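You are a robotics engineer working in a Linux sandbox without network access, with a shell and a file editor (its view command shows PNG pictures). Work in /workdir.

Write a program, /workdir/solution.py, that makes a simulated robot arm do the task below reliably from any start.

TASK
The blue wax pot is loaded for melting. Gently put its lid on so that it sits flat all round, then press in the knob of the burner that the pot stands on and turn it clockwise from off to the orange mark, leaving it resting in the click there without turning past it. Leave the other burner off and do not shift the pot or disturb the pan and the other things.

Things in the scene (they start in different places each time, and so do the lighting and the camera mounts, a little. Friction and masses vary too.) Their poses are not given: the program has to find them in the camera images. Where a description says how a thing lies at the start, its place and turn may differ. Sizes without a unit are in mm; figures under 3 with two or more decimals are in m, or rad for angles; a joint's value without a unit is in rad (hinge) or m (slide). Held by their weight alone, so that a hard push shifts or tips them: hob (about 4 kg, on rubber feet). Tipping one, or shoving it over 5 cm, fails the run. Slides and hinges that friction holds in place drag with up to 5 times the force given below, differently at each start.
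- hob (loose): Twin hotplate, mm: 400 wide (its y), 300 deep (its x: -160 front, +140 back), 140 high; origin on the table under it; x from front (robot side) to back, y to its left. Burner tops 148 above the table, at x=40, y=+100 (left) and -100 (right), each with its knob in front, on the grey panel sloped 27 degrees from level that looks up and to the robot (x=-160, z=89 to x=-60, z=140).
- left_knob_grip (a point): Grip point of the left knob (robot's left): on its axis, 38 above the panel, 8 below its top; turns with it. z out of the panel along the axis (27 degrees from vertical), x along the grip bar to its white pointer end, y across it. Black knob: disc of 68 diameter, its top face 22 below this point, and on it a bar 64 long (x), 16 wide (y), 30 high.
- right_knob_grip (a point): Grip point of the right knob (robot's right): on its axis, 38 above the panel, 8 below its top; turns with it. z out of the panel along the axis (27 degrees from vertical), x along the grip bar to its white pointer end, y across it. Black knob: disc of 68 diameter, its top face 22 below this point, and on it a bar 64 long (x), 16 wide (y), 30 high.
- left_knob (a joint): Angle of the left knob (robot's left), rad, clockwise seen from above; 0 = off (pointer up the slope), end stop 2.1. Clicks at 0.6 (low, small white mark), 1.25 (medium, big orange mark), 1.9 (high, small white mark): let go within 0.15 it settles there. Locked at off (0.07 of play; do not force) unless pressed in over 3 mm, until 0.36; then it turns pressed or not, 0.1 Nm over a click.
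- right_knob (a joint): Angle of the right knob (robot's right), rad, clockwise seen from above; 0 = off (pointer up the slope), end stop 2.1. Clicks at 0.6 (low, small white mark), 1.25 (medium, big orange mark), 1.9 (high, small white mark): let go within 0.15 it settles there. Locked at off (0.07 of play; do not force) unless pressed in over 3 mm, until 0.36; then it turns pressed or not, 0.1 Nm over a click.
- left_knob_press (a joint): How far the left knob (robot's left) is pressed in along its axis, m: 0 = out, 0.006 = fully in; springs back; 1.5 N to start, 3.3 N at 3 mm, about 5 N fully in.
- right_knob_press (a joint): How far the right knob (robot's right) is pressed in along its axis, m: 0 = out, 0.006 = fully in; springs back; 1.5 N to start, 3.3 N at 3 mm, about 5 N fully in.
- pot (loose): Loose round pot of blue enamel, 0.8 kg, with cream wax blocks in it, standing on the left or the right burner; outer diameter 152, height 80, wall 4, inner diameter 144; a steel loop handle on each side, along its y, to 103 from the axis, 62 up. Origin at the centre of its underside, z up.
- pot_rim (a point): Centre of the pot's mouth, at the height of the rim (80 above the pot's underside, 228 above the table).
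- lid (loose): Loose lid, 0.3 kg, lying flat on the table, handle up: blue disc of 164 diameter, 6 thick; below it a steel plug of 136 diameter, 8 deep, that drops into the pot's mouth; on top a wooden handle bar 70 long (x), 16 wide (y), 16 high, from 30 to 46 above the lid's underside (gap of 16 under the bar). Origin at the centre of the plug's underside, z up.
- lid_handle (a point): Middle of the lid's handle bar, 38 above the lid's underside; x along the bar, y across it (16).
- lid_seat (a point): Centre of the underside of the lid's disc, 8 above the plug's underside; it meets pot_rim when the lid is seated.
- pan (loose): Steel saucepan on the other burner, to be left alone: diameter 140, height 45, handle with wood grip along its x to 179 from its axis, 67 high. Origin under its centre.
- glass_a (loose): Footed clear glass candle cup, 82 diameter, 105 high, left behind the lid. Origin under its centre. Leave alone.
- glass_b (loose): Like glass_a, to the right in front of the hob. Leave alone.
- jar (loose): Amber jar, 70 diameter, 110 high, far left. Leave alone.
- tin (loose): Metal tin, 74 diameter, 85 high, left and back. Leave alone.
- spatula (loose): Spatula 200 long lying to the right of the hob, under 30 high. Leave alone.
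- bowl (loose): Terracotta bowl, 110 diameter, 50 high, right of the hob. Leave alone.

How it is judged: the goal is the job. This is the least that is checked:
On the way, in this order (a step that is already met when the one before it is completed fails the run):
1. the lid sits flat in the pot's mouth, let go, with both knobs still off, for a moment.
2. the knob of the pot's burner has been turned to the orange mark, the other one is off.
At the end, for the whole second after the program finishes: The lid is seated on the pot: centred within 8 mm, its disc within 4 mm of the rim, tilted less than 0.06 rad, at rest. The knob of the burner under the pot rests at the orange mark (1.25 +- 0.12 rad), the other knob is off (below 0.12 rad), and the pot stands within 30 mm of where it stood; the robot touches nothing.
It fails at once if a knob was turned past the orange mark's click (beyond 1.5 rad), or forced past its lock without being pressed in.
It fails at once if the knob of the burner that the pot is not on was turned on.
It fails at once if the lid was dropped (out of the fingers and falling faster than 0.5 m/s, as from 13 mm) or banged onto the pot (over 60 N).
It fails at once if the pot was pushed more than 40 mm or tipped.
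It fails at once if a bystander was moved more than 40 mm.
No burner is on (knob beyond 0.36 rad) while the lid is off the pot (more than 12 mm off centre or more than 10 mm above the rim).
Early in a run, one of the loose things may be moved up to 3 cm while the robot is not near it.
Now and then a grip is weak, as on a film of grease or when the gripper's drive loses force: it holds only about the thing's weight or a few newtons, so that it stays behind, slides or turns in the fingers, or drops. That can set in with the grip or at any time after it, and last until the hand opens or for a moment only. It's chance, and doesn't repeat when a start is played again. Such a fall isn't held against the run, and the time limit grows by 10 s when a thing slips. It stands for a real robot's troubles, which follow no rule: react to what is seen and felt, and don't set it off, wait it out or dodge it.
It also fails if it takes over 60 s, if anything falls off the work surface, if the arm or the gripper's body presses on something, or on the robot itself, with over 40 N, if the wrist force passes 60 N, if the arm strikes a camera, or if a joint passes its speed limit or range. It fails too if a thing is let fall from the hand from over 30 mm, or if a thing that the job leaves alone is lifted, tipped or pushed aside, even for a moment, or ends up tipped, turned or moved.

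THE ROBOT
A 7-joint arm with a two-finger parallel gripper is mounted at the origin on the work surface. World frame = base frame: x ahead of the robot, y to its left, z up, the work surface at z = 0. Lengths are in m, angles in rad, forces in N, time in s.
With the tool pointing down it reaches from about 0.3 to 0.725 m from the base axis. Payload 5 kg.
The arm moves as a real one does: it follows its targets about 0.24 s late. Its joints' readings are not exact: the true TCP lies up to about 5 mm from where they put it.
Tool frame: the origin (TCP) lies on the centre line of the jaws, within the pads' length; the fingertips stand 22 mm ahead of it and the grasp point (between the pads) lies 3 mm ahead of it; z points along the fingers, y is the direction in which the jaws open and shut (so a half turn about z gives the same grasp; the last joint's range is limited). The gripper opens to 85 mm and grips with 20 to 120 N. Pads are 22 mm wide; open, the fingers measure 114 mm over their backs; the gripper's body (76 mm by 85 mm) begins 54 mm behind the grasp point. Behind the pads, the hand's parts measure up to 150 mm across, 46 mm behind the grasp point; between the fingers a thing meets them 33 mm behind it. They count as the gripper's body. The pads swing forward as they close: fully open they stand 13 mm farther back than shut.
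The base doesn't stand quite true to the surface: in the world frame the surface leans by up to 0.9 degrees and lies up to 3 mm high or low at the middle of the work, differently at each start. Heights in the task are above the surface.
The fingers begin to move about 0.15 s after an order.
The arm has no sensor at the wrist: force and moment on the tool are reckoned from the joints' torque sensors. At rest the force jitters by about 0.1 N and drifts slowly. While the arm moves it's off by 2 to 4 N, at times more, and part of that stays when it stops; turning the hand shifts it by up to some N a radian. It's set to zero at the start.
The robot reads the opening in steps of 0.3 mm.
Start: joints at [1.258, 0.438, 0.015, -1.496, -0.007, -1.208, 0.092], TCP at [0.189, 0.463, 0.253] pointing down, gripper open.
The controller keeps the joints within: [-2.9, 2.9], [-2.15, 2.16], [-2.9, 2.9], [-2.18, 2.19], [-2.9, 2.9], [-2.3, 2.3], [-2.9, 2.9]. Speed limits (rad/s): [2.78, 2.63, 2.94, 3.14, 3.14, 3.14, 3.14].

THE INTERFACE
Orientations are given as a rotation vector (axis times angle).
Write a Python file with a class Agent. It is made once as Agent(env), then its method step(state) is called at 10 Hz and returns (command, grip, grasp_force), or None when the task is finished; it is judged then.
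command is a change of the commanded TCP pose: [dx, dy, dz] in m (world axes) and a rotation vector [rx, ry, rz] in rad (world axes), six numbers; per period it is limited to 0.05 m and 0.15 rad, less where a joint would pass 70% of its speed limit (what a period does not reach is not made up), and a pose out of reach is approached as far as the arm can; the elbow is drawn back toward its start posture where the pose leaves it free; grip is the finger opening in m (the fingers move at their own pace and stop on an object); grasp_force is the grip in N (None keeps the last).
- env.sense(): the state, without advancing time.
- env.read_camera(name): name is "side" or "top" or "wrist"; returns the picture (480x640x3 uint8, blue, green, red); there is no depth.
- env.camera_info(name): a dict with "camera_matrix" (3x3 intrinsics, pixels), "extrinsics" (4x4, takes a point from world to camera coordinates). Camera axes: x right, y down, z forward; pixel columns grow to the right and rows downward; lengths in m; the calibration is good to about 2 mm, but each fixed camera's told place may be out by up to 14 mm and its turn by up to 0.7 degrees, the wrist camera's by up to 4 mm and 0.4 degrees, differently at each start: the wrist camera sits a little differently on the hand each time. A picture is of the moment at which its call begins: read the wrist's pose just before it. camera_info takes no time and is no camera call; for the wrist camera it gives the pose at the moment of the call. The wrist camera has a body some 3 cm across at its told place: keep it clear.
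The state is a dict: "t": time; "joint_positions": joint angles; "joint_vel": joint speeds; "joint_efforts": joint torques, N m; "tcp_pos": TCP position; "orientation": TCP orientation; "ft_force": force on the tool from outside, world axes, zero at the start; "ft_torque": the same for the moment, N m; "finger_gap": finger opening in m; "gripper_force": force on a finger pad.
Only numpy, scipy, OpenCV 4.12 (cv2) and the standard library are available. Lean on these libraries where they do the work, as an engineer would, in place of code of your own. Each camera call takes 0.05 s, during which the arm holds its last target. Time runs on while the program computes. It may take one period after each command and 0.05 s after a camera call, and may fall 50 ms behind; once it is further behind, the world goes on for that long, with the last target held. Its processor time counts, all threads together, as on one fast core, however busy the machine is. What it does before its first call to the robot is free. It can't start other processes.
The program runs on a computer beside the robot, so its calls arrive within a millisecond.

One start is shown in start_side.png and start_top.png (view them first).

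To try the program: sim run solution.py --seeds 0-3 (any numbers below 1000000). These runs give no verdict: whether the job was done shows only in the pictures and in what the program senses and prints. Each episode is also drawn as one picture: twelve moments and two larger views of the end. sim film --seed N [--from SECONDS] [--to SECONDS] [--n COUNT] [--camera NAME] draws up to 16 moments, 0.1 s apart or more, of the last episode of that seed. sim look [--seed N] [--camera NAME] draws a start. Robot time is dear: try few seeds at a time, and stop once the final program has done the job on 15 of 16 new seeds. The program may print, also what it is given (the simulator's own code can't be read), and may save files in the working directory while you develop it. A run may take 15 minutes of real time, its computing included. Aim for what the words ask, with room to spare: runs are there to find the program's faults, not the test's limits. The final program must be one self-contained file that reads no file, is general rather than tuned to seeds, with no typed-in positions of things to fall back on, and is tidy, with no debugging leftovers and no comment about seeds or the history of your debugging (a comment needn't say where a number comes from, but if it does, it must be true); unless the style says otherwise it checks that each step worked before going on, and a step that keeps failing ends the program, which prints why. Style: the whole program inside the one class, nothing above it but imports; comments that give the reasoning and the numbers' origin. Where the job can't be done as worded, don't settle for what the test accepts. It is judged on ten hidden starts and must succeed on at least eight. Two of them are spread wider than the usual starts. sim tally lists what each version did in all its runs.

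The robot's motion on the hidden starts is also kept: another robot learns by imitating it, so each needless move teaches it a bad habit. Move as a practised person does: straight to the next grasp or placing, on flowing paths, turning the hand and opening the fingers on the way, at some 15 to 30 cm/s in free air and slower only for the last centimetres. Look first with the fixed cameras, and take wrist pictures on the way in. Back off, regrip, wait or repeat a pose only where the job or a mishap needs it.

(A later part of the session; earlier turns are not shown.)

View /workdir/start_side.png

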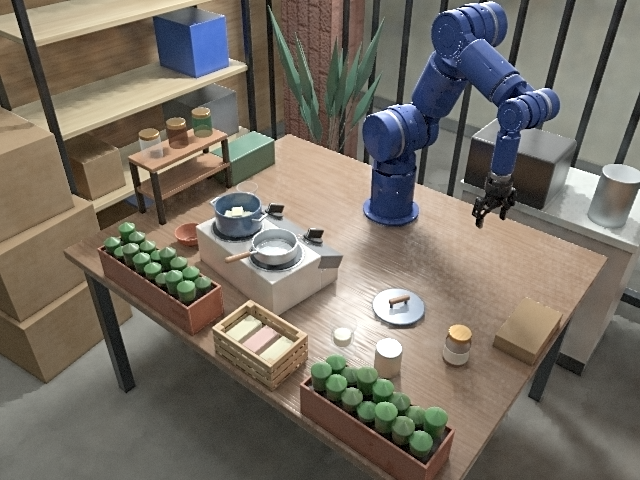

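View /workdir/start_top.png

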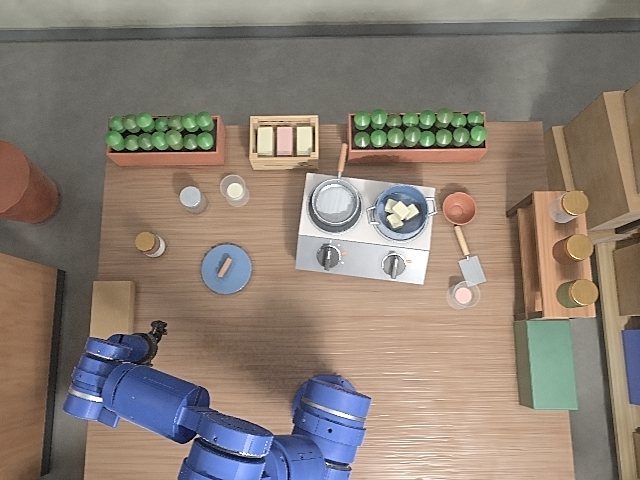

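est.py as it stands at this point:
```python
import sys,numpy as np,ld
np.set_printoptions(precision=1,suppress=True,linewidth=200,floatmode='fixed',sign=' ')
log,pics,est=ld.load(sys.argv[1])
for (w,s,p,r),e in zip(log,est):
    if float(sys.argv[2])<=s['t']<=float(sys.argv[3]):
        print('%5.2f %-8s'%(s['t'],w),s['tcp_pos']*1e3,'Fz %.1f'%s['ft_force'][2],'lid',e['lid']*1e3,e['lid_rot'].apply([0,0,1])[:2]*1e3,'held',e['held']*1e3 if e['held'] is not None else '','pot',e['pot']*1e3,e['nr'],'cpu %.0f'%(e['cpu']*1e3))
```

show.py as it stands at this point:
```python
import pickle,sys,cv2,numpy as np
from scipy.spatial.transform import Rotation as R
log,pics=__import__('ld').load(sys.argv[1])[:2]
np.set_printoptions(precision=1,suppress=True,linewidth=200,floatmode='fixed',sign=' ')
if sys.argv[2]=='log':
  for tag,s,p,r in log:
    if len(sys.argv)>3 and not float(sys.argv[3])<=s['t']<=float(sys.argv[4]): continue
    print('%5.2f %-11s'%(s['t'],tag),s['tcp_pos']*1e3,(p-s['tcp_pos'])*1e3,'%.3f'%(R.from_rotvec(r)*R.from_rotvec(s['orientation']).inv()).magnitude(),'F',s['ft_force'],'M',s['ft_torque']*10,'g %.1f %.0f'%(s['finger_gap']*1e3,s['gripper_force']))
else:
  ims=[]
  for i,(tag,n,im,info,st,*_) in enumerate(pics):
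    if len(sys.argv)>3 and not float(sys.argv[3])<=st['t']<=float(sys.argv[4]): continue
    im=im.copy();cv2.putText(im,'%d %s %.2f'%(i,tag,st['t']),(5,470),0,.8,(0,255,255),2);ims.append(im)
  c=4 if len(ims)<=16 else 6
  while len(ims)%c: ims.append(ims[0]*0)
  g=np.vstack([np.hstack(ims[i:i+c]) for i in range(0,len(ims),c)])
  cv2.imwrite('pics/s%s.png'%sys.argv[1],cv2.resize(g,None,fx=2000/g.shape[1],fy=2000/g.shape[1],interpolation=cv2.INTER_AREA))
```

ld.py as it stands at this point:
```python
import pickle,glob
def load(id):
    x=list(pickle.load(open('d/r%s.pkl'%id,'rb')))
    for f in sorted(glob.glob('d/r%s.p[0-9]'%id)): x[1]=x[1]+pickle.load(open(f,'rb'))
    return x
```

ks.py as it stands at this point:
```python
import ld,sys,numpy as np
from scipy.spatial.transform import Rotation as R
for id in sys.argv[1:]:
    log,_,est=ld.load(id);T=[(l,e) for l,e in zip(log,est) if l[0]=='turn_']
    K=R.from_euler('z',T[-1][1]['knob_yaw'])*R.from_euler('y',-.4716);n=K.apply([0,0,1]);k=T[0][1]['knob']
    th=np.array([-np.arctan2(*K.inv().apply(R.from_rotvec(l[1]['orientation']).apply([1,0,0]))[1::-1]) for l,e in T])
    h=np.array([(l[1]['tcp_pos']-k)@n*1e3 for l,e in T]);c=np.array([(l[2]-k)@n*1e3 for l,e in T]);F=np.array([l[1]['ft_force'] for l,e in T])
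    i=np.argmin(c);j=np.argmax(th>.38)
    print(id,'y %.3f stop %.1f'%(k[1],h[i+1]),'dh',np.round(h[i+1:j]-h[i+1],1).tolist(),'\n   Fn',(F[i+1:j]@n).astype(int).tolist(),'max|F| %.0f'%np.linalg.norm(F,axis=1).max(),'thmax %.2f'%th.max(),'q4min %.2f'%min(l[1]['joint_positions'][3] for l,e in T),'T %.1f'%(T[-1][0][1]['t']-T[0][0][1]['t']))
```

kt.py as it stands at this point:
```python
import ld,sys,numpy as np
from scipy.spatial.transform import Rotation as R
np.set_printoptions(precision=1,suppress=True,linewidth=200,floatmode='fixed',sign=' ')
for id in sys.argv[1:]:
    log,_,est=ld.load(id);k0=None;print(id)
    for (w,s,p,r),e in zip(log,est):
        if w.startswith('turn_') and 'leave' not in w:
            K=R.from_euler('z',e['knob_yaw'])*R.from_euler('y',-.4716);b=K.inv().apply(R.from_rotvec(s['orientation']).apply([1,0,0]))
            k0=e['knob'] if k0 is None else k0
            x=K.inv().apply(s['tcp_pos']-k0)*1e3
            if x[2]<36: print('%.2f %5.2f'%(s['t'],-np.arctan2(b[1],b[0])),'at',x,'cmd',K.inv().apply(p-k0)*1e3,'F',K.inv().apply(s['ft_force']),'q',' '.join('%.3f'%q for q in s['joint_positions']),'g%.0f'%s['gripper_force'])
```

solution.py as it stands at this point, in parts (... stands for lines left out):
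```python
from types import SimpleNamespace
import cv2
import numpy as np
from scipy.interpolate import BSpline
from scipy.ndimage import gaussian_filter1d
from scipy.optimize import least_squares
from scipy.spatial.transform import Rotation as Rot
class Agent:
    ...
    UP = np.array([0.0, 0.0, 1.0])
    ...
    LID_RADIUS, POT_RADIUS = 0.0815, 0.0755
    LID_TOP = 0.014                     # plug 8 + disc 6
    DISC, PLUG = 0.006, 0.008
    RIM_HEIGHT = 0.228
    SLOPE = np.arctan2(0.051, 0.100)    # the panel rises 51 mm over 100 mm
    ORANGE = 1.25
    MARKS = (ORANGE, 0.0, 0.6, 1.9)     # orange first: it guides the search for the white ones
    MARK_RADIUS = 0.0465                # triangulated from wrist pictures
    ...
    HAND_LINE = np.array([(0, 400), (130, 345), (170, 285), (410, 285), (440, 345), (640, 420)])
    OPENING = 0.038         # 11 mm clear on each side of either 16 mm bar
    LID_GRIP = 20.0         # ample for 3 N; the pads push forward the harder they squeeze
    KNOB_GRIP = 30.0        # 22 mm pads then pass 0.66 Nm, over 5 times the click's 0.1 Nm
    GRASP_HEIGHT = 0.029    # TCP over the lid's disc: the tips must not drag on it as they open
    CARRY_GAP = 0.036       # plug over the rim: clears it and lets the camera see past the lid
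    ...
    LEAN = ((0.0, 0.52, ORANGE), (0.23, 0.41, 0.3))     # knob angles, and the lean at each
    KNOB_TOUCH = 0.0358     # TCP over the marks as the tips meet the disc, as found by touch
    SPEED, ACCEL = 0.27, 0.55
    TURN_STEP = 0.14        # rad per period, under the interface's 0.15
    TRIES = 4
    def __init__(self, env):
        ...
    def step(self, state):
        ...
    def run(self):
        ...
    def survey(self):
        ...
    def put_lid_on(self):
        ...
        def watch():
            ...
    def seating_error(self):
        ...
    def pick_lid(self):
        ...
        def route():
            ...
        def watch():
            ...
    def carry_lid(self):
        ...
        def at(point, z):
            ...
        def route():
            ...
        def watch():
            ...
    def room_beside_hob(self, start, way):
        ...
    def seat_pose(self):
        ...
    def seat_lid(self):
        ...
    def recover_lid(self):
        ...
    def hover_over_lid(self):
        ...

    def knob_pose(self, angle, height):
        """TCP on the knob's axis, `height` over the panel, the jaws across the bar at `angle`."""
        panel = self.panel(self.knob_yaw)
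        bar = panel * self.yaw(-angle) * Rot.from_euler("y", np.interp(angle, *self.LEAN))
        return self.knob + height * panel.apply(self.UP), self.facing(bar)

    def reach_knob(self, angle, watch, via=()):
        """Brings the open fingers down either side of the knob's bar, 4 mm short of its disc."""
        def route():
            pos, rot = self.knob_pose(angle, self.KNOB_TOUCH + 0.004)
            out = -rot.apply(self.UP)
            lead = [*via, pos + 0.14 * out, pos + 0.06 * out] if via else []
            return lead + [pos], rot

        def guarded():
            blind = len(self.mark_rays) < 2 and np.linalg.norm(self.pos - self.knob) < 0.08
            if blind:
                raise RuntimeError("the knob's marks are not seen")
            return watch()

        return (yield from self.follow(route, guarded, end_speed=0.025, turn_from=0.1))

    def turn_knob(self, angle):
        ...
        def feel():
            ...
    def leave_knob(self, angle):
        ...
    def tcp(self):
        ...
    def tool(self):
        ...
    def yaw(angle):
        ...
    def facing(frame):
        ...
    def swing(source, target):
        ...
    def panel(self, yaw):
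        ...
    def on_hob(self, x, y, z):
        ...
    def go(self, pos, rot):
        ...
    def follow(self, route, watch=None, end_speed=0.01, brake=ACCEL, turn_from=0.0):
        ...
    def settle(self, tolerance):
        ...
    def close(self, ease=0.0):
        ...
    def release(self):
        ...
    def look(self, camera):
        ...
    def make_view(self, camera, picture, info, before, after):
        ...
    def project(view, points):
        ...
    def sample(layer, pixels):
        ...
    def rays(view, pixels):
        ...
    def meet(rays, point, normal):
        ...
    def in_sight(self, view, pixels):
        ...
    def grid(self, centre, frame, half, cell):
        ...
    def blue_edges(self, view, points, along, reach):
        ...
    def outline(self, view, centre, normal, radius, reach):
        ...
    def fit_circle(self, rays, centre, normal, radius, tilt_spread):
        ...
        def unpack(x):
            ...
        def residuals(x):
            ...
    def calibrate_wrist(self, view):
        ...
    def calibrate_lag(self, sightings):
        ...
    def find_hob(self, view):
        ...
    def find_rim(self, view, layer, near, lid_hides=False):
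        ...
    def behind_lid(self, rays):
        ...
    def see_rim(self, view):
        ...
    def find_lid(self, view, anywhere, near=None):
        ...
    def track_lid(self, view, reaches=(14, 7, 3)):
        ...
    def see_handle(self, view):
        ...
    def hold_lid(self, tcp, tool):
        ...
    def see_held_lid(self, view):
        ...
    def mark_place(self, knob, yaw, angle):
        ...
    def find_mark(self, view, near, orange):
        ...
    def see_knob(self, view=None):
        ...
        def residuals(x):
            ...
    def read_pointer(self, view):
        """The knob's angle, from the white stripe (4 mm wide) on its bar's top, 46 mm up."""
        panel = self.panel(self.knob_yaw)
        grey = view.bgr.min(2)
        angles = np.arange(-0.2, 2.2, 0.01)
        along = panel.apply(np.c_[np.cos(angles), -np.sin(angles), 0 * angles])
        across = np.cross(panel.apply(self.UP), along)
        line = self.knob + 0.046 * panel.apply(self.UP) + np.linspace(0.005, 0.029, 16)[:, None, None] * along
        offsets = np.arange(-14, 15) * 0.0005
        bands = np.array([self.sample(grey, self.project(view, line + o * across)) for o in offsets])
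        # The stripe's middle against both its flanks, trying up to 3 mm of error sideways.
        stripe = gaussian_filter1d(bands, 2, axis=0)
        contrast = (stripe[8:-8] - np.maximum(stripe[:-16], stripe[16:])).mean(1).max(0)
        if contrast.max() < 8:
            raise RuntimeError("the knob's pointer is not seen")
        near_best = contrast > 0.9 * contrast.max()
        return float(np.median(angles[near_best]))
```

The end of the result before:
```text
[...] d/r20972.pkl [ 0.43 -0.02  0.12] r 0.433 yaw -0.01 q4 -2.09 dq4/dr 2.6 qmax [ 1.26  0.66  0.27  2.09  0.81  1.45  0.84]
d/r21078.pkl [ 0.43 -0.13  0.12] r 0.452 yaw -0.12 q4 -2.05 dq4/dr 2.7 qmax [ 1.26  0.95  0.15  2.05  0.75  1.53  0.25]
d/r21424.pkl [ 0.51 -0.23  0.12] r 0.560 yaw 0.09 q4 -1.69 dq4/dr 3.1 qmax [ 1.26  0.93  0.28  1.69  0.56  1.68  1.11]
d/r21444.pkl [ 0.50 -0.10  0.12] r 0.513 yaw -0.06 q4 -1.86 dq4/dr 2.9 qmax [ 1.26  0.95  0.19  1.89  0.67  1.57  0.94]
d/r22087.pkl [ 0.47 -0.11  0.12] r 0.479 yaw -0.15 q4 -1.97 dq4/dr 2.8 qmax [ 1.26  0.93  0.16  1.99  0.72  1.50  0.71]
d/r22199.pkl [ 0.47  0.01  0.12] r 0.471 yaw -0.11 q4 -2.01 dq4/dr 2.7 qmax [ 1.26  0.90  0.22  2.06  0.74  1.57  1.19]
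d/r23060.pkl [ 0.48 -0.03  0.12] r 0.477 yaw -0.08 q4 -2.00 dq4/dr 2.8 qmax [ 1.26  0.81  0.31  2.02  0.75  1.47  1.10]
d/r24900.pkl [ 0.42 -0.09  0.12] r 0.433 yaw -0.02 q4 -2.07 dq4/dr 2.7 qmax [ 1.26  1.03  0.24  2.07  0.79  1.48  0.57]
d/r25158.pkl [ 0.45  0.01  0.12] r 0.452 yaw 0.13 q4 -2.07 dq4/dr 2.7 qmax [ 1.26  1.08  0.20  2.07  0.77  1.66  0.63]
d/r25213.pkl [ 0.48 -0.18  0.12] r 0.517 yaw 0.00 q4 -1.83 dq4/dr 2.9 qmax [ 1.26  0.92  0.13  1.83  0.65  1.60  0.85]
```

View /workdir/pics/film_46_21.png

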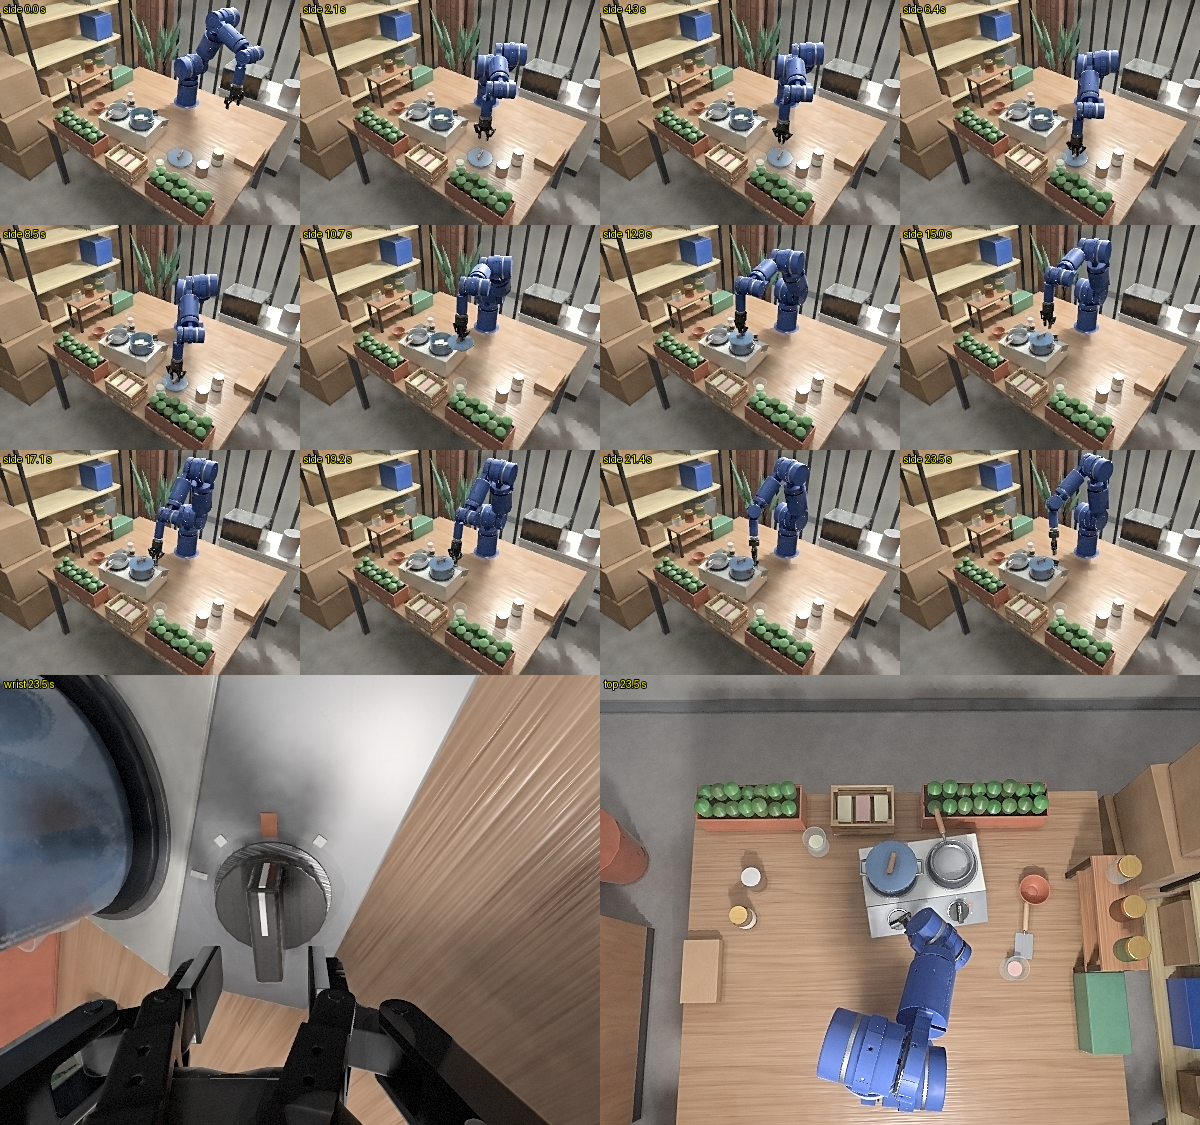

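```bash
cd /workdir && python3 est.py 25158 0 7.5 | cut -c1-170; python3 show.py 25158 p 2.2 4.8
```

View /workdir/pics/s25158.png

```text
 0.00 pick_    [ 188.9  462.6  252.8] Fz 0.0 lid [ 606.8  355.8   14.0] [ 0.0  0.0] held  pot [ 627.6   46.1  228.0] [] cpu 127
 0.25 pick_    [ 188.9  462.6  252.8] Fz 0.1 lid [ 606.8  355.8   14.0] [ 0.0  0.0] held  pot [ 627.6   46.1  228.0] [] cpu 12
 0.40 pick_    [ 192.2  462.6  253.7] Fz -0.2 lid [ 606.8  355.8   14.0] [ 0.0  0.0] held  pot [ 627.6   46.1  228.0] [] cpu 10
 0.55 pick_    [ 209.9  459.2  254.6] Fz 0.2 lid [ 606.8  355.8   14.0] [ 0.0  0.0] held  pot [ 627.6   46.1  228.0] [] cpu 12
 0.70 pick_    [ 240.2  451.4  250.2] Fz 0.1 lid [ 606.8  355.8   14.0] [ 0.0  0.0] held  pot [ 627.6   46.1  228.0] [] cpu 11
 0.85 pick_    [ 276.0  443.9  245.9] Fz -0.2 lid [ 606.8  355.8   14.0] [ 0.0  0.0] held  pot [ 627.6   46.1  228.0] [] cpu 13
 1.00 pick_    [ 314.0  434.0  241.9] Fz -0.5 lid [ 606.8  355.8   14.0] [ 0.0  0.0] held  pot [ 627.6   46.1  228.0] [] cpu 13
 1.15 pick_    [ 352.9  424.0  237.2] Fz 1.4 lid [ 582.9  336.6    9.9] [29.8 -3.0] held  pot [ 627.6   46.1  228.0] [] cpu 39
 1.30 pick_    [ 391.6  413.8  231.9] Fz 1.3 lid [ 582.6  337.1   10.0] [37.0 -3.0] held  pot [ 627.6   46.1  228.0] [] cpu 26
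 1.45 pick_    [ 425.8  397.3  223.8] Fz 0.8 lid [ 582.6  337.5   10.2] [39.4 -1.4] held  pot [ 627.6   46.1  228.0] [] cpu 28
 1.60 pick_    [ 463.1  378.7  217.7] Fz 0.8 lid [ 582.5  338.0    9.0] [ 31.4  19.4] held  pot [ 627.6   46.1  228.0] [] cpu 26
 1.75 pick_    [ 501.1  364.6  209.7] Fz 1.6 lid [ 582.7  338.5    8.7] [ 33.0  30.2] held  pot [ 627.6   46.1  228.0] [] cpu 28
 1.90 pick_    [ 537.4  355.2  198.0] Fz -0.2 lid [ 582.5  338.6    9.2] [ 13.8  21.4] held  pot [ 627.6   46.1  228.0] [] cpu 29
 2.05 pick_    [ 567.5  347.9  182.4] Fz 1.6 lid [ 582.8  338.7    9.4] [ 18.2  14.7] held  pot [ 627.6   46.1  228.0] [] cpu 25
 2.20 pick_    [ 579.3  341.1  164.0] Fz 1.4 lid [ 583.0  338.8    9.4] [ 20.1  14.9] held  pot [ 627.6   46.1  228.0] [] cpu 30
 2.35 pick_    [ 585.2  341.5  147.6] Fz 2.5 lid [ 583.1  338.8    9.2] [ 13.4  10.4] held  pot [ 627.6   46.1  228.0] [] cpu 28
 2.50 pick_    [ 587.6  340.7  117.3] Fz 1.0 lid [ 583.2  338.9    9.1] [ 21.6  11.0] held  pot [ 627.6   46.1  228.0] [] cpu 31
 2.65 pick_/settl [ 586.6  339.1   82.3] Fz 1.1 lid [ 583.2  338.9    9.1] [ 21.6  11.0] held  pot [ 627.6   46.1  228.0] [] cpu 0
 2.75 pick_/settl [ 586.0  338.1   64.9] Fz 0.8 lid [ 583.2  338.9    9.1] [ 21.6  11.0] held  pot [ 627.6   46.1  228.0] [] cpu 0
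 2.85 pick_/settl [ 585.8  338.5   52.0] Fz 0.6 lid [ 583.2  338.9    9.1] [ 21.6  11.0] held  pot [ 627.6   46.1  228.0] [] cpu 0
 2.95 pick_/close [ 584.7  339.3   44.4] Fz 0.8 lid [ 583.6  339.3    8.8] [ 23.1  12.7] held  pot [ 627.6   46.1  228.0] [] cpu 31
 3.10 pick_/close [ 584.5  339.6   41.0] Fz 1.5 lid [ 583.6  339.3    8.8] [ 23.1  12.7] held  pot [ 627.6   46.1  228.0] [] cpu 0
 3.20 pick_/close [ 584.4  339.3   40.0] Fz 1.6 lid [ 583.6  339.3    8.8] [ 23.1  12.7] held  pot [ 627.6   46.1  228.0] [] cpu 0
 3.30 pick_/close [ 583.9  339.0   39.1] Fz 1.8 lid [ 583.6  339.3    8.8] [ 23.1  12.7] held  pot [ 627.6   46.1  228.0] [] cpu 0
 3.40 carry    [ 584.2  339.2   39.0] Fz 34.2 lid [ 584.0  339.1    8.7] [ 23.0  13.3] held [ 0.5 -0.2 30.2] pot [ 627.6   46.1  228.0] [] cpu 25
 3.55 carry    [ 583.9  339.3   38.8] Fz 0.0 lid [ 584.0  339.2    8.7] [ 23.3  12.6] held [ 0.9 -0.1 30.0] pot [ 627.6   46.1  228.0] [] cpu 20
 3.70 carry    [ 583.1  339.4   45.5] Fz -1.7 lid [ 584.0  339.3    8.8] [ 28.5  11.5] held [ 1.8 -0.0 36.6] pot [ 627.6   46.1  228.0] [] cpu 25
 3.85 carry    [ 581.1  338.0   64.3] Fz -1.5 lid [ 584.3  338.3    9.9] [ 71.4  19.1] held [ 4.8 -0.2 54.2] pot [ 627.6   46.1  228.0] [] cpu 32
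 4.00 recov    [ 583.3  339.1   95.1] Fz 0.2 lid [ 583.7  338.0    9.0] [ 17.6  11.8] held [  2.3   0.4  86.1] pot [ 627.6   46.1  228.0] [] cpu 42
 4.15 recov    [ 584.4  339.0  127.7] Fz 0.3 lid [ 583.7  338.0    9.0] [ 17.6  11.8] held [  2.3   0.4  86.1] pot [ 627.6   46.1  228.0] [] cpu 0
 4.25 recov/settl [ 585.1  339.0  143.8] Fz 0.4 lid [ 583.7  338.0    9.0] [ 17.6  11.8] held [  2.3   0.4  86.1] pot [ 627.6   46.1  228.0] [] cpu 0
 4.35 pick_    [ 584.4  339.7  152.7] Fz 0.7 lid [ 599.2  312.7    9.2] [ 15.1  17.0] held [  2.3   0.4  86.1] pot [ 627.6   46.1  228.0] [] cpu 113
 4.55 pick_    [ 583.5  339.9  158.4] Fz 0.6 lid [ 599.3  312.6    9.3] [ 20.9  14.3] held [  2.3   0.4  86.1] pot [ 627.6   46.1  228.0] [] cpu 32
 4.70 pick_    [ 587.4  334.8  159.6] Fz 0.8 lid [ 599.3  312.6    9.4] [ 18.6  13.5] held [  2.3   0.4  86.1] pot [ 627.6   46.1  228.0] [] cpu 28
 4.85 pick_    [ 593.9  325.3  159.5] Fz 0.7 lid [ 599.3  312.7    9.4] [ 16.1  15.1] held [  2.3   0.4  86.1] pot [ 627.6   46.1  228.0] [] cpu 24
 5.00 pick_    [ 602.4  319.6  151.0] Fz 2.1 lid [ 599.3  312.8    9.4] [ 13.1  14.7] held [  2.3   0.4  86.1] pot [ 627.6   46.1  228.0] [] cpu 23
 5.15 pick_    [ 601.7  315.8  126.3] Fz 1.9 lid [ 599.5  312.8    9.1] [ 12.5   9.6] held [  2.3   0.4  86.1] pot [ 627.6   46.1  228.0] [] cpu 23
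 5.30 pick_    [ 600.8  315.8   96.3] Fz 1.8 lid [ 599.6  312.9    9.0] [ 18.7  12.5] held [  2.3   0.4  86.1] pot [ 627.6   46.1  228.0] [] cpu 19
 5.45 pick_/settl [ 599.3  315.4   66.9] Fz 1.4 lid [ 599.6  312.9    9.0] [ 18.7  12.5] held [  2.3   0.4  86.1] pot [ 627.6   46.1  228.0] [] cpu 0
 5.55 pick_/settl [ 599.2  313.8   53.1] Fz 0.7 lid [ 599.6  312.9    9.0] [ 18.7  12.5] held [  2.3   0.4  86.1] pot [ 627.6   46.1  228.0] [] cpu 0
 5.65 pick_/settl [ 600.4  312.6   45.1] Fz 0.5 lid [ 599.6  312.9    9.0] [ 18.7  12.5] held [  2.3   0.4  86.1] pot [ 627.6   46.1  228.0] [] cpu 0
 5.75 pick_/close [ 600.6  313.0   41.5] Fz 0.5 lid [ 599.9  313.1    8.8] [ 22.3  11.9] held [  2.3   0.4  86.1] pot [ 627.6   46.1  228.0] [] cpu 23
 5.90 pick_/close [ 600.6  314.0   40.2] Fz 0.5 lid [ 599.9  313.1    8.8] [ 22.3  11.9] held [  2.3   0.4  86.1] pot [ 627.6   46.1  228.0] [] cpu 0
 6.00 pick_/close [ 600.6  313.8   39.9] Fz 0.6 lid [ 599.9  313.1    8.8] [ 22.3  11.9] held [  2.3   0.4  86.1] pot [ 627.6   46.1  228.0] [] cpu 1
 6.10 pick_/close [ 600.5  313.6   39.6] Fz 0.6 lid [ 599.9  313.1    8.8] [ 22.3  11.9] held [  2.3   0.4  86.1] pot [ 627.6   46.1  228.0] [] cpu 0
 6.20 carry    [ 600.8  313.7   39.6] Fz 17.9 lid [ 600.2  313.5    8.8] [ 22.7  12.7] held [-0.1 -0.2 30.8] pot [ 627.6   46.1  228.0] [] cpu 20
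 6.35 carry    [ 600.9  313.9   39.3] Fz -0.9 lid [ 600.4  313.7    8.8] [ 21.3  12.5] held [ 0.0 -0.1 30.5] pot [ 627.6   46.1  228.0] [] cpu 21
 6.50 carry    [ 598.5  313.1   43.8] Fz -4.3 lid [ 598.7  312.9    8.9] [ 22.8  12.8] held [ 1.1 -0.1 34.9] pot [ 627.6   46.1  228.0] [] cpu 26
 6.65 carry    [ 596.8  312.0   63.0] Fz -4.4 lid [ 598.0  311.8    8.9] [ 17.2  10.7] held [ 2.7 -0.1 54.1] pot [ 627.6   46.1  228.0] [] cpu 36
 6.80 recov    [ 599.9  312.9   95.4] Fz -0.9 lid [ 597.9  311.7    9.0] [ 18.7  12.3] held [-0.4 -0.1 86.4] pot [ 627.6   46.1  228.0] [] cpu 45
 6.95 recov    [ 601.2  312.8  130.8] Fz -0.0 lid [ 597.9  311.7    9.0] [ 18.7  12.3] held [-0.4 -0.1 86.4] pot [ 627.6   46.1  228.0] [] cpu 0
 7.05 recov/settl [ 602.0  313.6  148.3] Fz 0.4 lid [ 597.9  311.7    9.0] [ 18.7  12.3] held [-0.4 -0.1 86.4] pot [ 627.6   46.1  228.0] [] cpu 0
 7.15 pick_    [ 601.0  313.7  157.9] Fz 1.1 lid [ 597.6  311.5    9.5] [ 19.8  14.5] held [-0.4 -0.1 86.4] pot [ 627.6   46.1  228.0] [] cpu 97
 7.35 pick_    [ 599.9  313.9  164.0] Fz -0.5 lid [ 597.6  311.5    9.6] [ 16.5  16.2] held [-0.4 -0.1 86.4] pot [ 627.6   46.1  228.0] [] cpu 28
 7.50 pick_    [ 600.4  313.4  164.1] Fz -0.1 lid [ 597.5  311.5    9.6] [ 14.5  15.6] held [-0.4 -0.1 86.4] pot [ 627.6   46.1  228.0] [] cpu 29
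```

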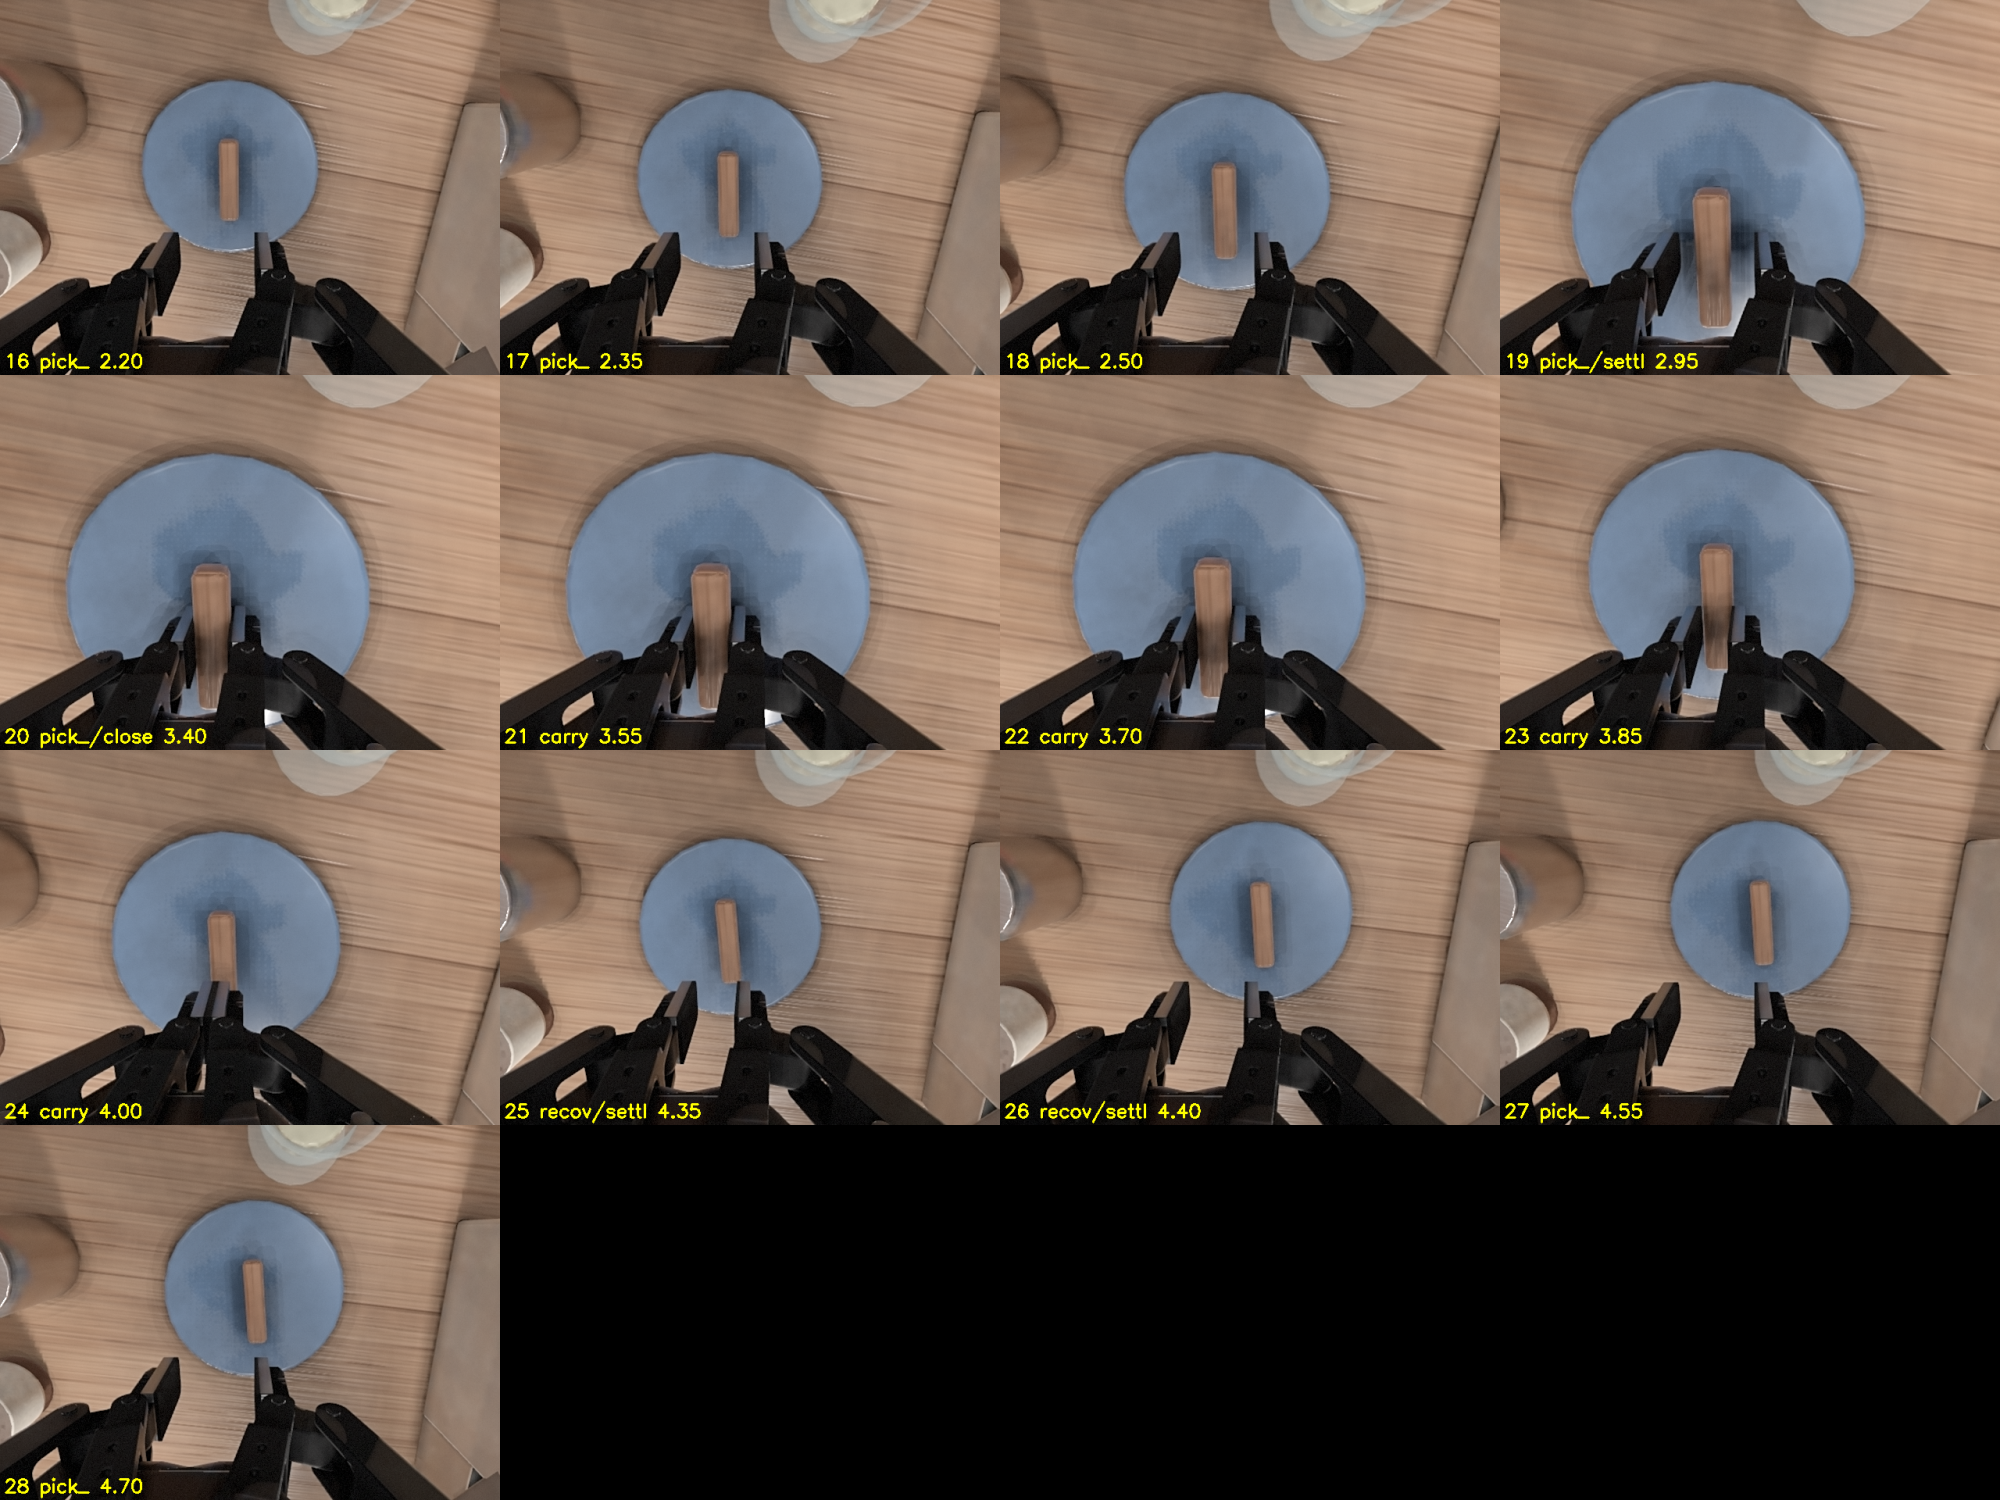

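```bash
cd /workdir && cat ik.py | head -40; cat > t8.py <<'E'
import ld,numpy as np,ik,pickle,glob
from scipy.spatial.transform import Rotation as R
log,_,est=ld.load('19492')
print([(l[0][:9],round(l[1]['joint_positions'][3],2)) for l in log if l[1]['t']>10][::3])
q0=[l for l in log if l[0]=='turn_'][0][1]['joint_positions']
def solve(p,r,q):
    q=np.array(q)
    for _ in range(60):
        P,Rr,J=ik.fk(q); Rr=Rr if isinstance(Rr,R) else R.from_matrix(Rr)
        e=np.r_[p-P,(r*Rr.inv()).as_rotvec()]; q=q+np.linalg.pinv(J)@e*.5
    return q
for k,yaw in(([.44,.076],-.1),([.41,.08],-.1),([.41,.08],.2),([.41,0],0),([.40,0],0),([.40,-.1],.1),([.40,-.1],-.2),([.38,-.18],.2)):
    K=R.from_euler('z',yaw)*R.from_euler('y',-.4716);q=q0;o=[]
    for a,l,h in((0,.23,.13),(0,.23,.06),(0,.23,.03),(.52,.41,.03),(.9,.35,.035),(1.25,.3,.035),(1.25,.15,.035),(1.25,.42,.035)):
        T=K*R.from_euler('z',-a)*R.from_euler('y',l)*R.from_euler('x',np.pi)
        q=solve(np.r_[k,.117]+K.apply([0,0,min(h,.035)])-T.apply([0,0,max(0,h-.035)]),T,q);o.append(q[3])
    print(k,yaw,np.round(o,2))
E
python3 t8.py
```

```text
import numpy as np
from scipy.spatial.transform import Rotation as R
from scipy.optimize import lsq_linear
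np.set_printoptions(precision=2,suppress=True,linewidth=170,floatmode='fixed',sign=' ')
AX=np.array([[0,0,1],[0,1,0],[0,0,1],[0,-1,0],[0,0,1],[0,-1,0],[0,0,1.]])
OFF=[[0,.0998,0],[0,0,0],[0,-.0827,.4201],[0,0,0],[0,-.0299,.3407],[0,-.0299,0],[0,0,.3368]]
LIM=np.array([2.9,2.15,2.9,2.18,2.9,2.3,2.9]);Q0=np.array([1.258,.438,.015,-1.496,-.007,-1.208,.092])
def fk(q):
    r=np.eye(3);p=np.array([0,0,.331]);Z=[];O=[]
    for i in range(7):
        Z.append(r@AX[i]);O.append(p);r=r@R.from_rotvec(AX[i]*q[i]).as_matrix();p=p+r@OFF[i]
    Z=np.array(Z);O=np.array(O)
    return p,R.from_matrix(r)*R.from_rotvec([0,0,3.1411]),np.vstack([np.cross(Z,p-O).T,Z.T]),O
def ik(q,p,r,n=6):
    for _ in range(n):
        a,b,J,O=fk(q);e=np.r_[p-a,(r*b.inv()).as_rotvec()]
        A=np.vstack([J,.01*np.eye(7)]);d=np.zeros(7);d[2]=-.02*q[2]
        q=q+lsq_linear(A,np.r_[e,.01*d],(np.maximum(-LIM-q,-.1)-1e-9,np.minimum(LIM-q,.1)+1e-9)).x
    a,b,J,O=fk(q)
    return q,np.linalg.norm(p-a)*1e3,O
down=lambda y:R.from_euler('z',y)*R.from_euler('x',np.pi)
if __name__=='__main__':
  print(fk(Q0)[0])
  for kx,ky,hy in[(.43,.12,.14),(.44,-.11,-.17),(.40,.1,.15),(.40,0,0),(.40,-.1,-.15),(.38,.05,.2),(.38,-.05,-.2),(.38,.15,.2)]:
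   for lean in (0,.25,.47):
    K=R.from_euler('z',hy)*R.from_euler('y',-.4716);k=np.array([kx,ky,.148]);n=K.apply([0,0,1])
    p0=np.array([kx+.17,ky,.3]);q=ik(np.array([0,.7,0,-1,0,-1.4,0]),p0,down(hy),30)[0]
    g=lambda th:K*R.from_euler('z',-th)*R.from_euler('y',lean)*down(0)
    for s in np.linspace(0,1,12): q,e,O=ik(q,p0+s*(k+n*.06-p0),R.from_rotvec(s*(g(0)*down(hy).inv()).as_rotvec())*down(hy))
    q,e,O=ik(q,k,g(0),15);o='%s %.1f'%(q,e)
    for th in np.linspace(0,1.25,12): q,e,O=ik(q,k,g(th))
    print(kx,ky,lean,o,'|',q,'%.1f'%e,O[3])
[('reach', np.float64(-1.31)), ('reach', np.float64(-1.77)), ('reach', np.float64(-2.01)), ('turn_', np.float64(-2.09)), ('turn_', np.float64(-2.09)), ('turn_/clo', np.float64(-2.09)), ('turn_', np.float64(-2.09)), ('turn_', np.float64(-2.09)), ('turn_', np.float64(-2.08)), ('turn_', np.float64(-2.08)), ('turn_', np.float64(-2.08)), ('turn_', np.float64(-2.05)), ('turn_', np.float64(-2.01)), ('turn_', np.float64(-1.98)), ('turn_', np.float64(-1.97)), ('turn_', np.float64(-2.03)), ('turn_', np.float64(-2.1)), ('turn_', np.float64(-2.13)), ('turn_/lea', np.float64(-2.14)), ('turn_/lea', np.float64(-2.14)), ('turn_/lea', np.float64(-2.14))]
Traceback (most recent call last):
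  File "/workdir/t8.py", line 16, in <module>
    q=solve(np.r_[k,.117]+K.apply([0,0,min(h,.035)])-T.apply([0,0,max(0,h-.035)]),T,q);o.append(q[3])
  File "/workdir/t8.py", line 9, in solve
    P,Rr,J=ik.fk(q); Rr=Rr if isinstance(Rr,R) else R.from_matrix(Rr)
    ^^^^^^
ValueError: too many values to unpack (expected 3)
```

```bash
cd /workdir && sed -i 's/P,Rr,J=ik.fk(q)/P,Rr,J,_=ik.fk(q)/' t8.py && python3 t8.py | tail -8
```

```text
[0.44, 0.076] -0.1 [-2.01 -2.08 -2.09 -1.98 -2.08 -2.17 -2.18 -2.17]
[0.41, 0.08] -0.1 [-2.09 -2.16 -2.17 -2.06 -2.16 -2.25 -2.25 -2.26]
[0.41, 0.08] 0.2 [-2.10 -2.17 -2.18 -2.00 -2.08 -2.16 -2.24 -2.10]
[0.41, 0] 0 [-2.10 -2.16 -2.18 -2.00 -2.08 -2.16 -2.24 -2.10]
[0.4, 0] 0 [-2.12 -2.19 -2.21 -2.03 -2.11 -2.18 -2.26 -2.12]
[0.4, -0.1] 0.1 [-2.03 -2.09 -2.11 -1.88 -1.92 -1.99 -2.10 -1.89]
[0.4, -0.1] -0.2 [-2.06 -2.13 -2.14 -1.96 -2.04 -2.12 -2.20 -2.05]
[0.38, -0.18] 0.2 [-1.92 -1.99 -2.01 -1.76 -1.77 -1.81 -1.94 -1.70]
```

```bash
cd /workdir && python3 - <<'E'
s=open('solution.py').read()
old=s[s.index('        panel = self.panel(self.knob_yaw)\n        bar = panel'):s.index('    def reach_knob')]
new='''        # With the knob near the base, or the hob turned clockwise from facing it, the elbow would
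        # still reach its limit. Standing the hand up a little more makes up for that; the
        # factors come from the arm's kinematics, fitted to its joint readings.
        askew = max(0, np.arctan2(self.knob[1], self.knob[0]) - self.knob_yaw)
        upright = np.clip(2.8 * (0.425 - np.hypot(*self.knob[:2])) + 0.33 * askew, 0, 0.12)
        panel = self.panel(self.knob_yaw)
        bar = panel * Rot.from_euler("YZY", [upright, -angle, np.interp(angle, *self.LEAN)])
        return self.knob + height * panel.apply(self.UP), self.facing(bar)

'''
s=s.replace(old,new).replace("TRIES = 4","TRIES = 5")
open('solution.py','w').write(s)
E
sed 's/0.33 \* askew, 0, 0.12/0.33 * askew, 0.12, 0.12/' solution.py | cat - dev_tail.py > dev.py; sim run dev.py --seeds 27; python3 ks.py 19492; python3 kt.py 19492 | tail -32 | cut -c1-160
```

```text
seed 27: ran (17.42 s, 0.12 s of it while the program computed)
  peaks (forces smoothed over 0.04 s; joint_speed as a share of its limit): {'wrist_N': 23.72, 'joint_speed': 0.34}
  printed:
    Done: lid seated, knob seen at 1.26 rad
    id 19492 t 16.0 lag 0.0 seat [[0.2, 0.3, 3.8, 11.8], [0.1, 0.2, 3.8, 11.8], [-0.0, 0.2, 3.9, 12.0]] rim [28, 52, 49, 45, 33]
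    F {'turn_': 24}
seed 27 drawn, picture: /workdir/pics/film_48_27.png
1 run
19492 y 0.076 stop 31.0 dh [0.0, -0.2, -0.3, 0.1, 0.6, 0.7, 0.6, 0.4, 0.2, 0.2, 0.2, 0.2] 
   Fn [12, 20, 22, 6, 5, 4, 5, 6, 7, 9, 10, 11] max|F| 25 thmax 1.21 q4min -2.02 T 3.9
12.01  0.00 at [ 0.2 -0.5 34.5] cmd [-0.0  0.0 33.8] F [-2.6  3.5  5.0] q 0.424 0.399 -0.134 -1.968 0.007 -0.664 0.398 g4
12.11  0.00 at [ 0.2 -0.1 34.2] cmd [  0.0   0.0  32.3] F [-0.2  7.4  4.5] q 0.424 0.400 -0.134 -1.968 0.009 -0.663 0.397 g36
12.21  0.00 at [ 0.2 -0.2 34.0] cmd [  0.0   0.1  31.9] F [ 0.6  9.1  4.7] q 0.424 0.401 -0.134 -1.968 0.009 -0.663 0.396 g36
12.31  0.00 at [ 0.2 -0.3 33.6] cmd [  0.1   0.2  31.6] F [-0.7 12.0  5.1] q 0.424 0.402 -0.135 -1.968 0.011 -0.661 0.395 g36
12.41  0.00 at [ 0.1 -0.3 32.8] cmd [  0.1   0.4  31.2] F [  1.2  12.7   5.8] q 0.424 0.404 -0.136 -1.968 0.012 -0.659 0.394 g36
12.51  0.00 at [ 0.0 -0.3 32.1] cmd [  0.2   0.5  30.9] F [  3.0  13.6   6.3] q 0.424 0.405 -0.136 -1.968 0.012 -0.657 0.393 g36
12.61  0.00 at [-0.0 -0.3 31.7] cmd [  0.2   0.7  30.5] F [  4.8  13.5   6.4] q 0.425 0.407 -0.137 -1.968 0.013 -0.656 0.393 g37
12.71  0.00 at [-0.1 -0.3 31.3] cmd [  0.3   0.8  30.2] F [  6.5  13.3   6.5] q 0.425 0.408 -0.138 -1.968 0.013 -0.655 0.392 g37
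12.81  0.00 at [-0.0 -0.2 31.0] cmd [  0.5   1.1  31.6] F [  4.7  12.5  12.3] q 0.426 0.409 -0.139 -1.967 0.014 -0.654 0.392 g37
12.91  0.00 at [-0.0 -0.2 30.8] cmd [  0.6   1.2  32.1] F [  4.7  12.0  20.9] q 0.427 0.410 -0.140 -1.966 0.015 -0.654 0.391 g38
13.01  0.01 at [  0.2   0.0  30.7] cmd [  0.6   1.2  32.2] F [-0.6  5.0 22.1] q 0.427 0.410 -0.140 -1.965 0.018 -0.655 0.391 g38
13.11  0.01 at [  0.1   0.4  31.1] cmd [  0.6   1.2  31.5] F [ 1.9 -6.4  6.7] q 0.426 0.411 -0.142 -1.962 0.023 -0.658 0.391 g36
13.21  0.03 at [  0.3   0.5  31.6] cmd [  0.6   1.1  31.5] F [ 2.8 -6.5  5.1] q 0.421 0.412 -0.142 -1.955 0.035 -0.668 0.397 g36
13.31  0.07 at [  0.7   0.2  31.7] cmd [  0.6   1.2  31.5] F [-1.7  8.7  4.8] q 0.409 0.415 -0.142 -1.944 0.055 -0.682 0.404 g36
13.41  0.11 at [ 1.2 -0.0 31.6] cmd [  0.6   1.4  31.5] F [-4.1 19.6  5.7] q 0.394 0.420 -0.141 -1.930 0.080 -0.698 0.412 g38
13.51  0.16 at [  1.4   0.2  31.4] cmd [  0.6   1.6  31.5] F [-2.8 16.6  6.1] q 0.376 0.424 -0.136 -1.917 0.103 -0.715 0.420 g39
13.61  0.20 at [  1.6   0.3  31.2] cmd [  0.6   1.8  31.5] F [-0.9 17.3  7.5] q 0.356 0.428 -0.131 -1.905 0.128 -0.732 0.429 g41
13.71  0.25 at [  1.7   0.3  31.2] cmd [  0.6   2.0  31.5] F [-0.9 17.8  9.1] q 0.335 0.431 -0.126 -1.893 0.153 -0.748 0.438 g43
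13.81  0.30 at [  1.7   0.4  31.2] cmd [  0.7   2.2  31.5] F [-0.1 18.8 10.1] q 0.314 0.435 -0.121 -1.882 0.179 -0.764 0.446 g45
13.91  0.34 at [  1.8   0.6  31.2] cmd [  0.7   2.4  32.7] F [  1.5  16.8  12.0] q 0.293 0.438 -0.115 -1.872 0.204 -0.779 0.455 g47
14.01  0.39 at [  2.0   0.6  31.2] cmd [  0.8   2.6  33.9] F [  2.8  16.8  10.5] q 0.270 0.441 -0.110 -1.864 0.230 -0.793 0.463 g49
14.11  0.45 at [  2.1   0.7  31.3] cmd [  0.8   2.8  35.1] F [-0.0 15.9  7.1] q 0.246 0.443 -0.105 -1.856 0.259 -0.806 0.471 g50
14.21  0.51 at [  2.3   0.7  31.4] cmd [  0.9   2.9  36.3] F [  3.2  15.0   5.8] q 0.223 0.444 -0.101 -1.853 0.291 -0.813 0.484 g52
14.31  0.58 at [  2.2   1.4  31.2] cmd [  0.9   3.0  36.5] F [ 5.3  3.5  8.4] q 0.205 0.444 -0.101 -1.854 0.323 -0.813 0.505 g54
14.41  0.65 at [  1.8   2.3  31.1] cmd [  1.1   2.8  36.5] F [ 13.3 -13.0  13.9] q 0.195 0.437 -0.103 -1.868 0.355 -0.796 0.535 g56
14.51  0.74 at [  1.6   2.5  31.9] cmd [  1.2   2.8  36.5] F [ 9.1 -6.1  1.5] q 0.190 0.424 -0.113 -1.890 0.393 -0.767 0.570 g56
14.61  0.83 at [  1.5   2.7  32.9] cmd [  1.3   2.8  36.5] F [ 7.3 -3.0  1.4] q 0.190 0.411 -0.124 -1.915 0.432 -0.734 0.610 g58
14.71  0.92 at [  1.5   2.7  33.4] cmd [  1.4   2.8  36.5] F [ 5.1  8.1  2.4] q 0.190 0.398 -0.135 -1.940 0.471 -0.699 0.652 g62
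14.81  1.01 at [  1.5   2.9  33.5] cmd [  1.4   3.0  36.5] F [  3.7  14.3   2.4] q 0.194 0.387 -0.145 -1.965 0.510 -0.663 0.698 g65
14.91  1.09 at [  1.4   3.3  33.8] cmd [  1.5   3.2  36.5] F [  3.8  16.9   2.4] q 0.203 0.377 -0.157 -1.987 0.543 -0.629 0.742 g65
15.01  1.16 at [  1.5   3.6  34.0] cmd [  1.6   3.4  36.5] F [  3.3  16.3   1.8] q 0.213 0.369 -0.168 -2.005 0.570 -0.599 0.782 g66
15.11  1.21 at [  1.4   2.6  34.0] cmd [  1.6   3.5  36.5] F [  3.4  11.4   2.6] q 0.222 0.363 -0.178 -2.019 0.588 -0.576 0.816 g78
```

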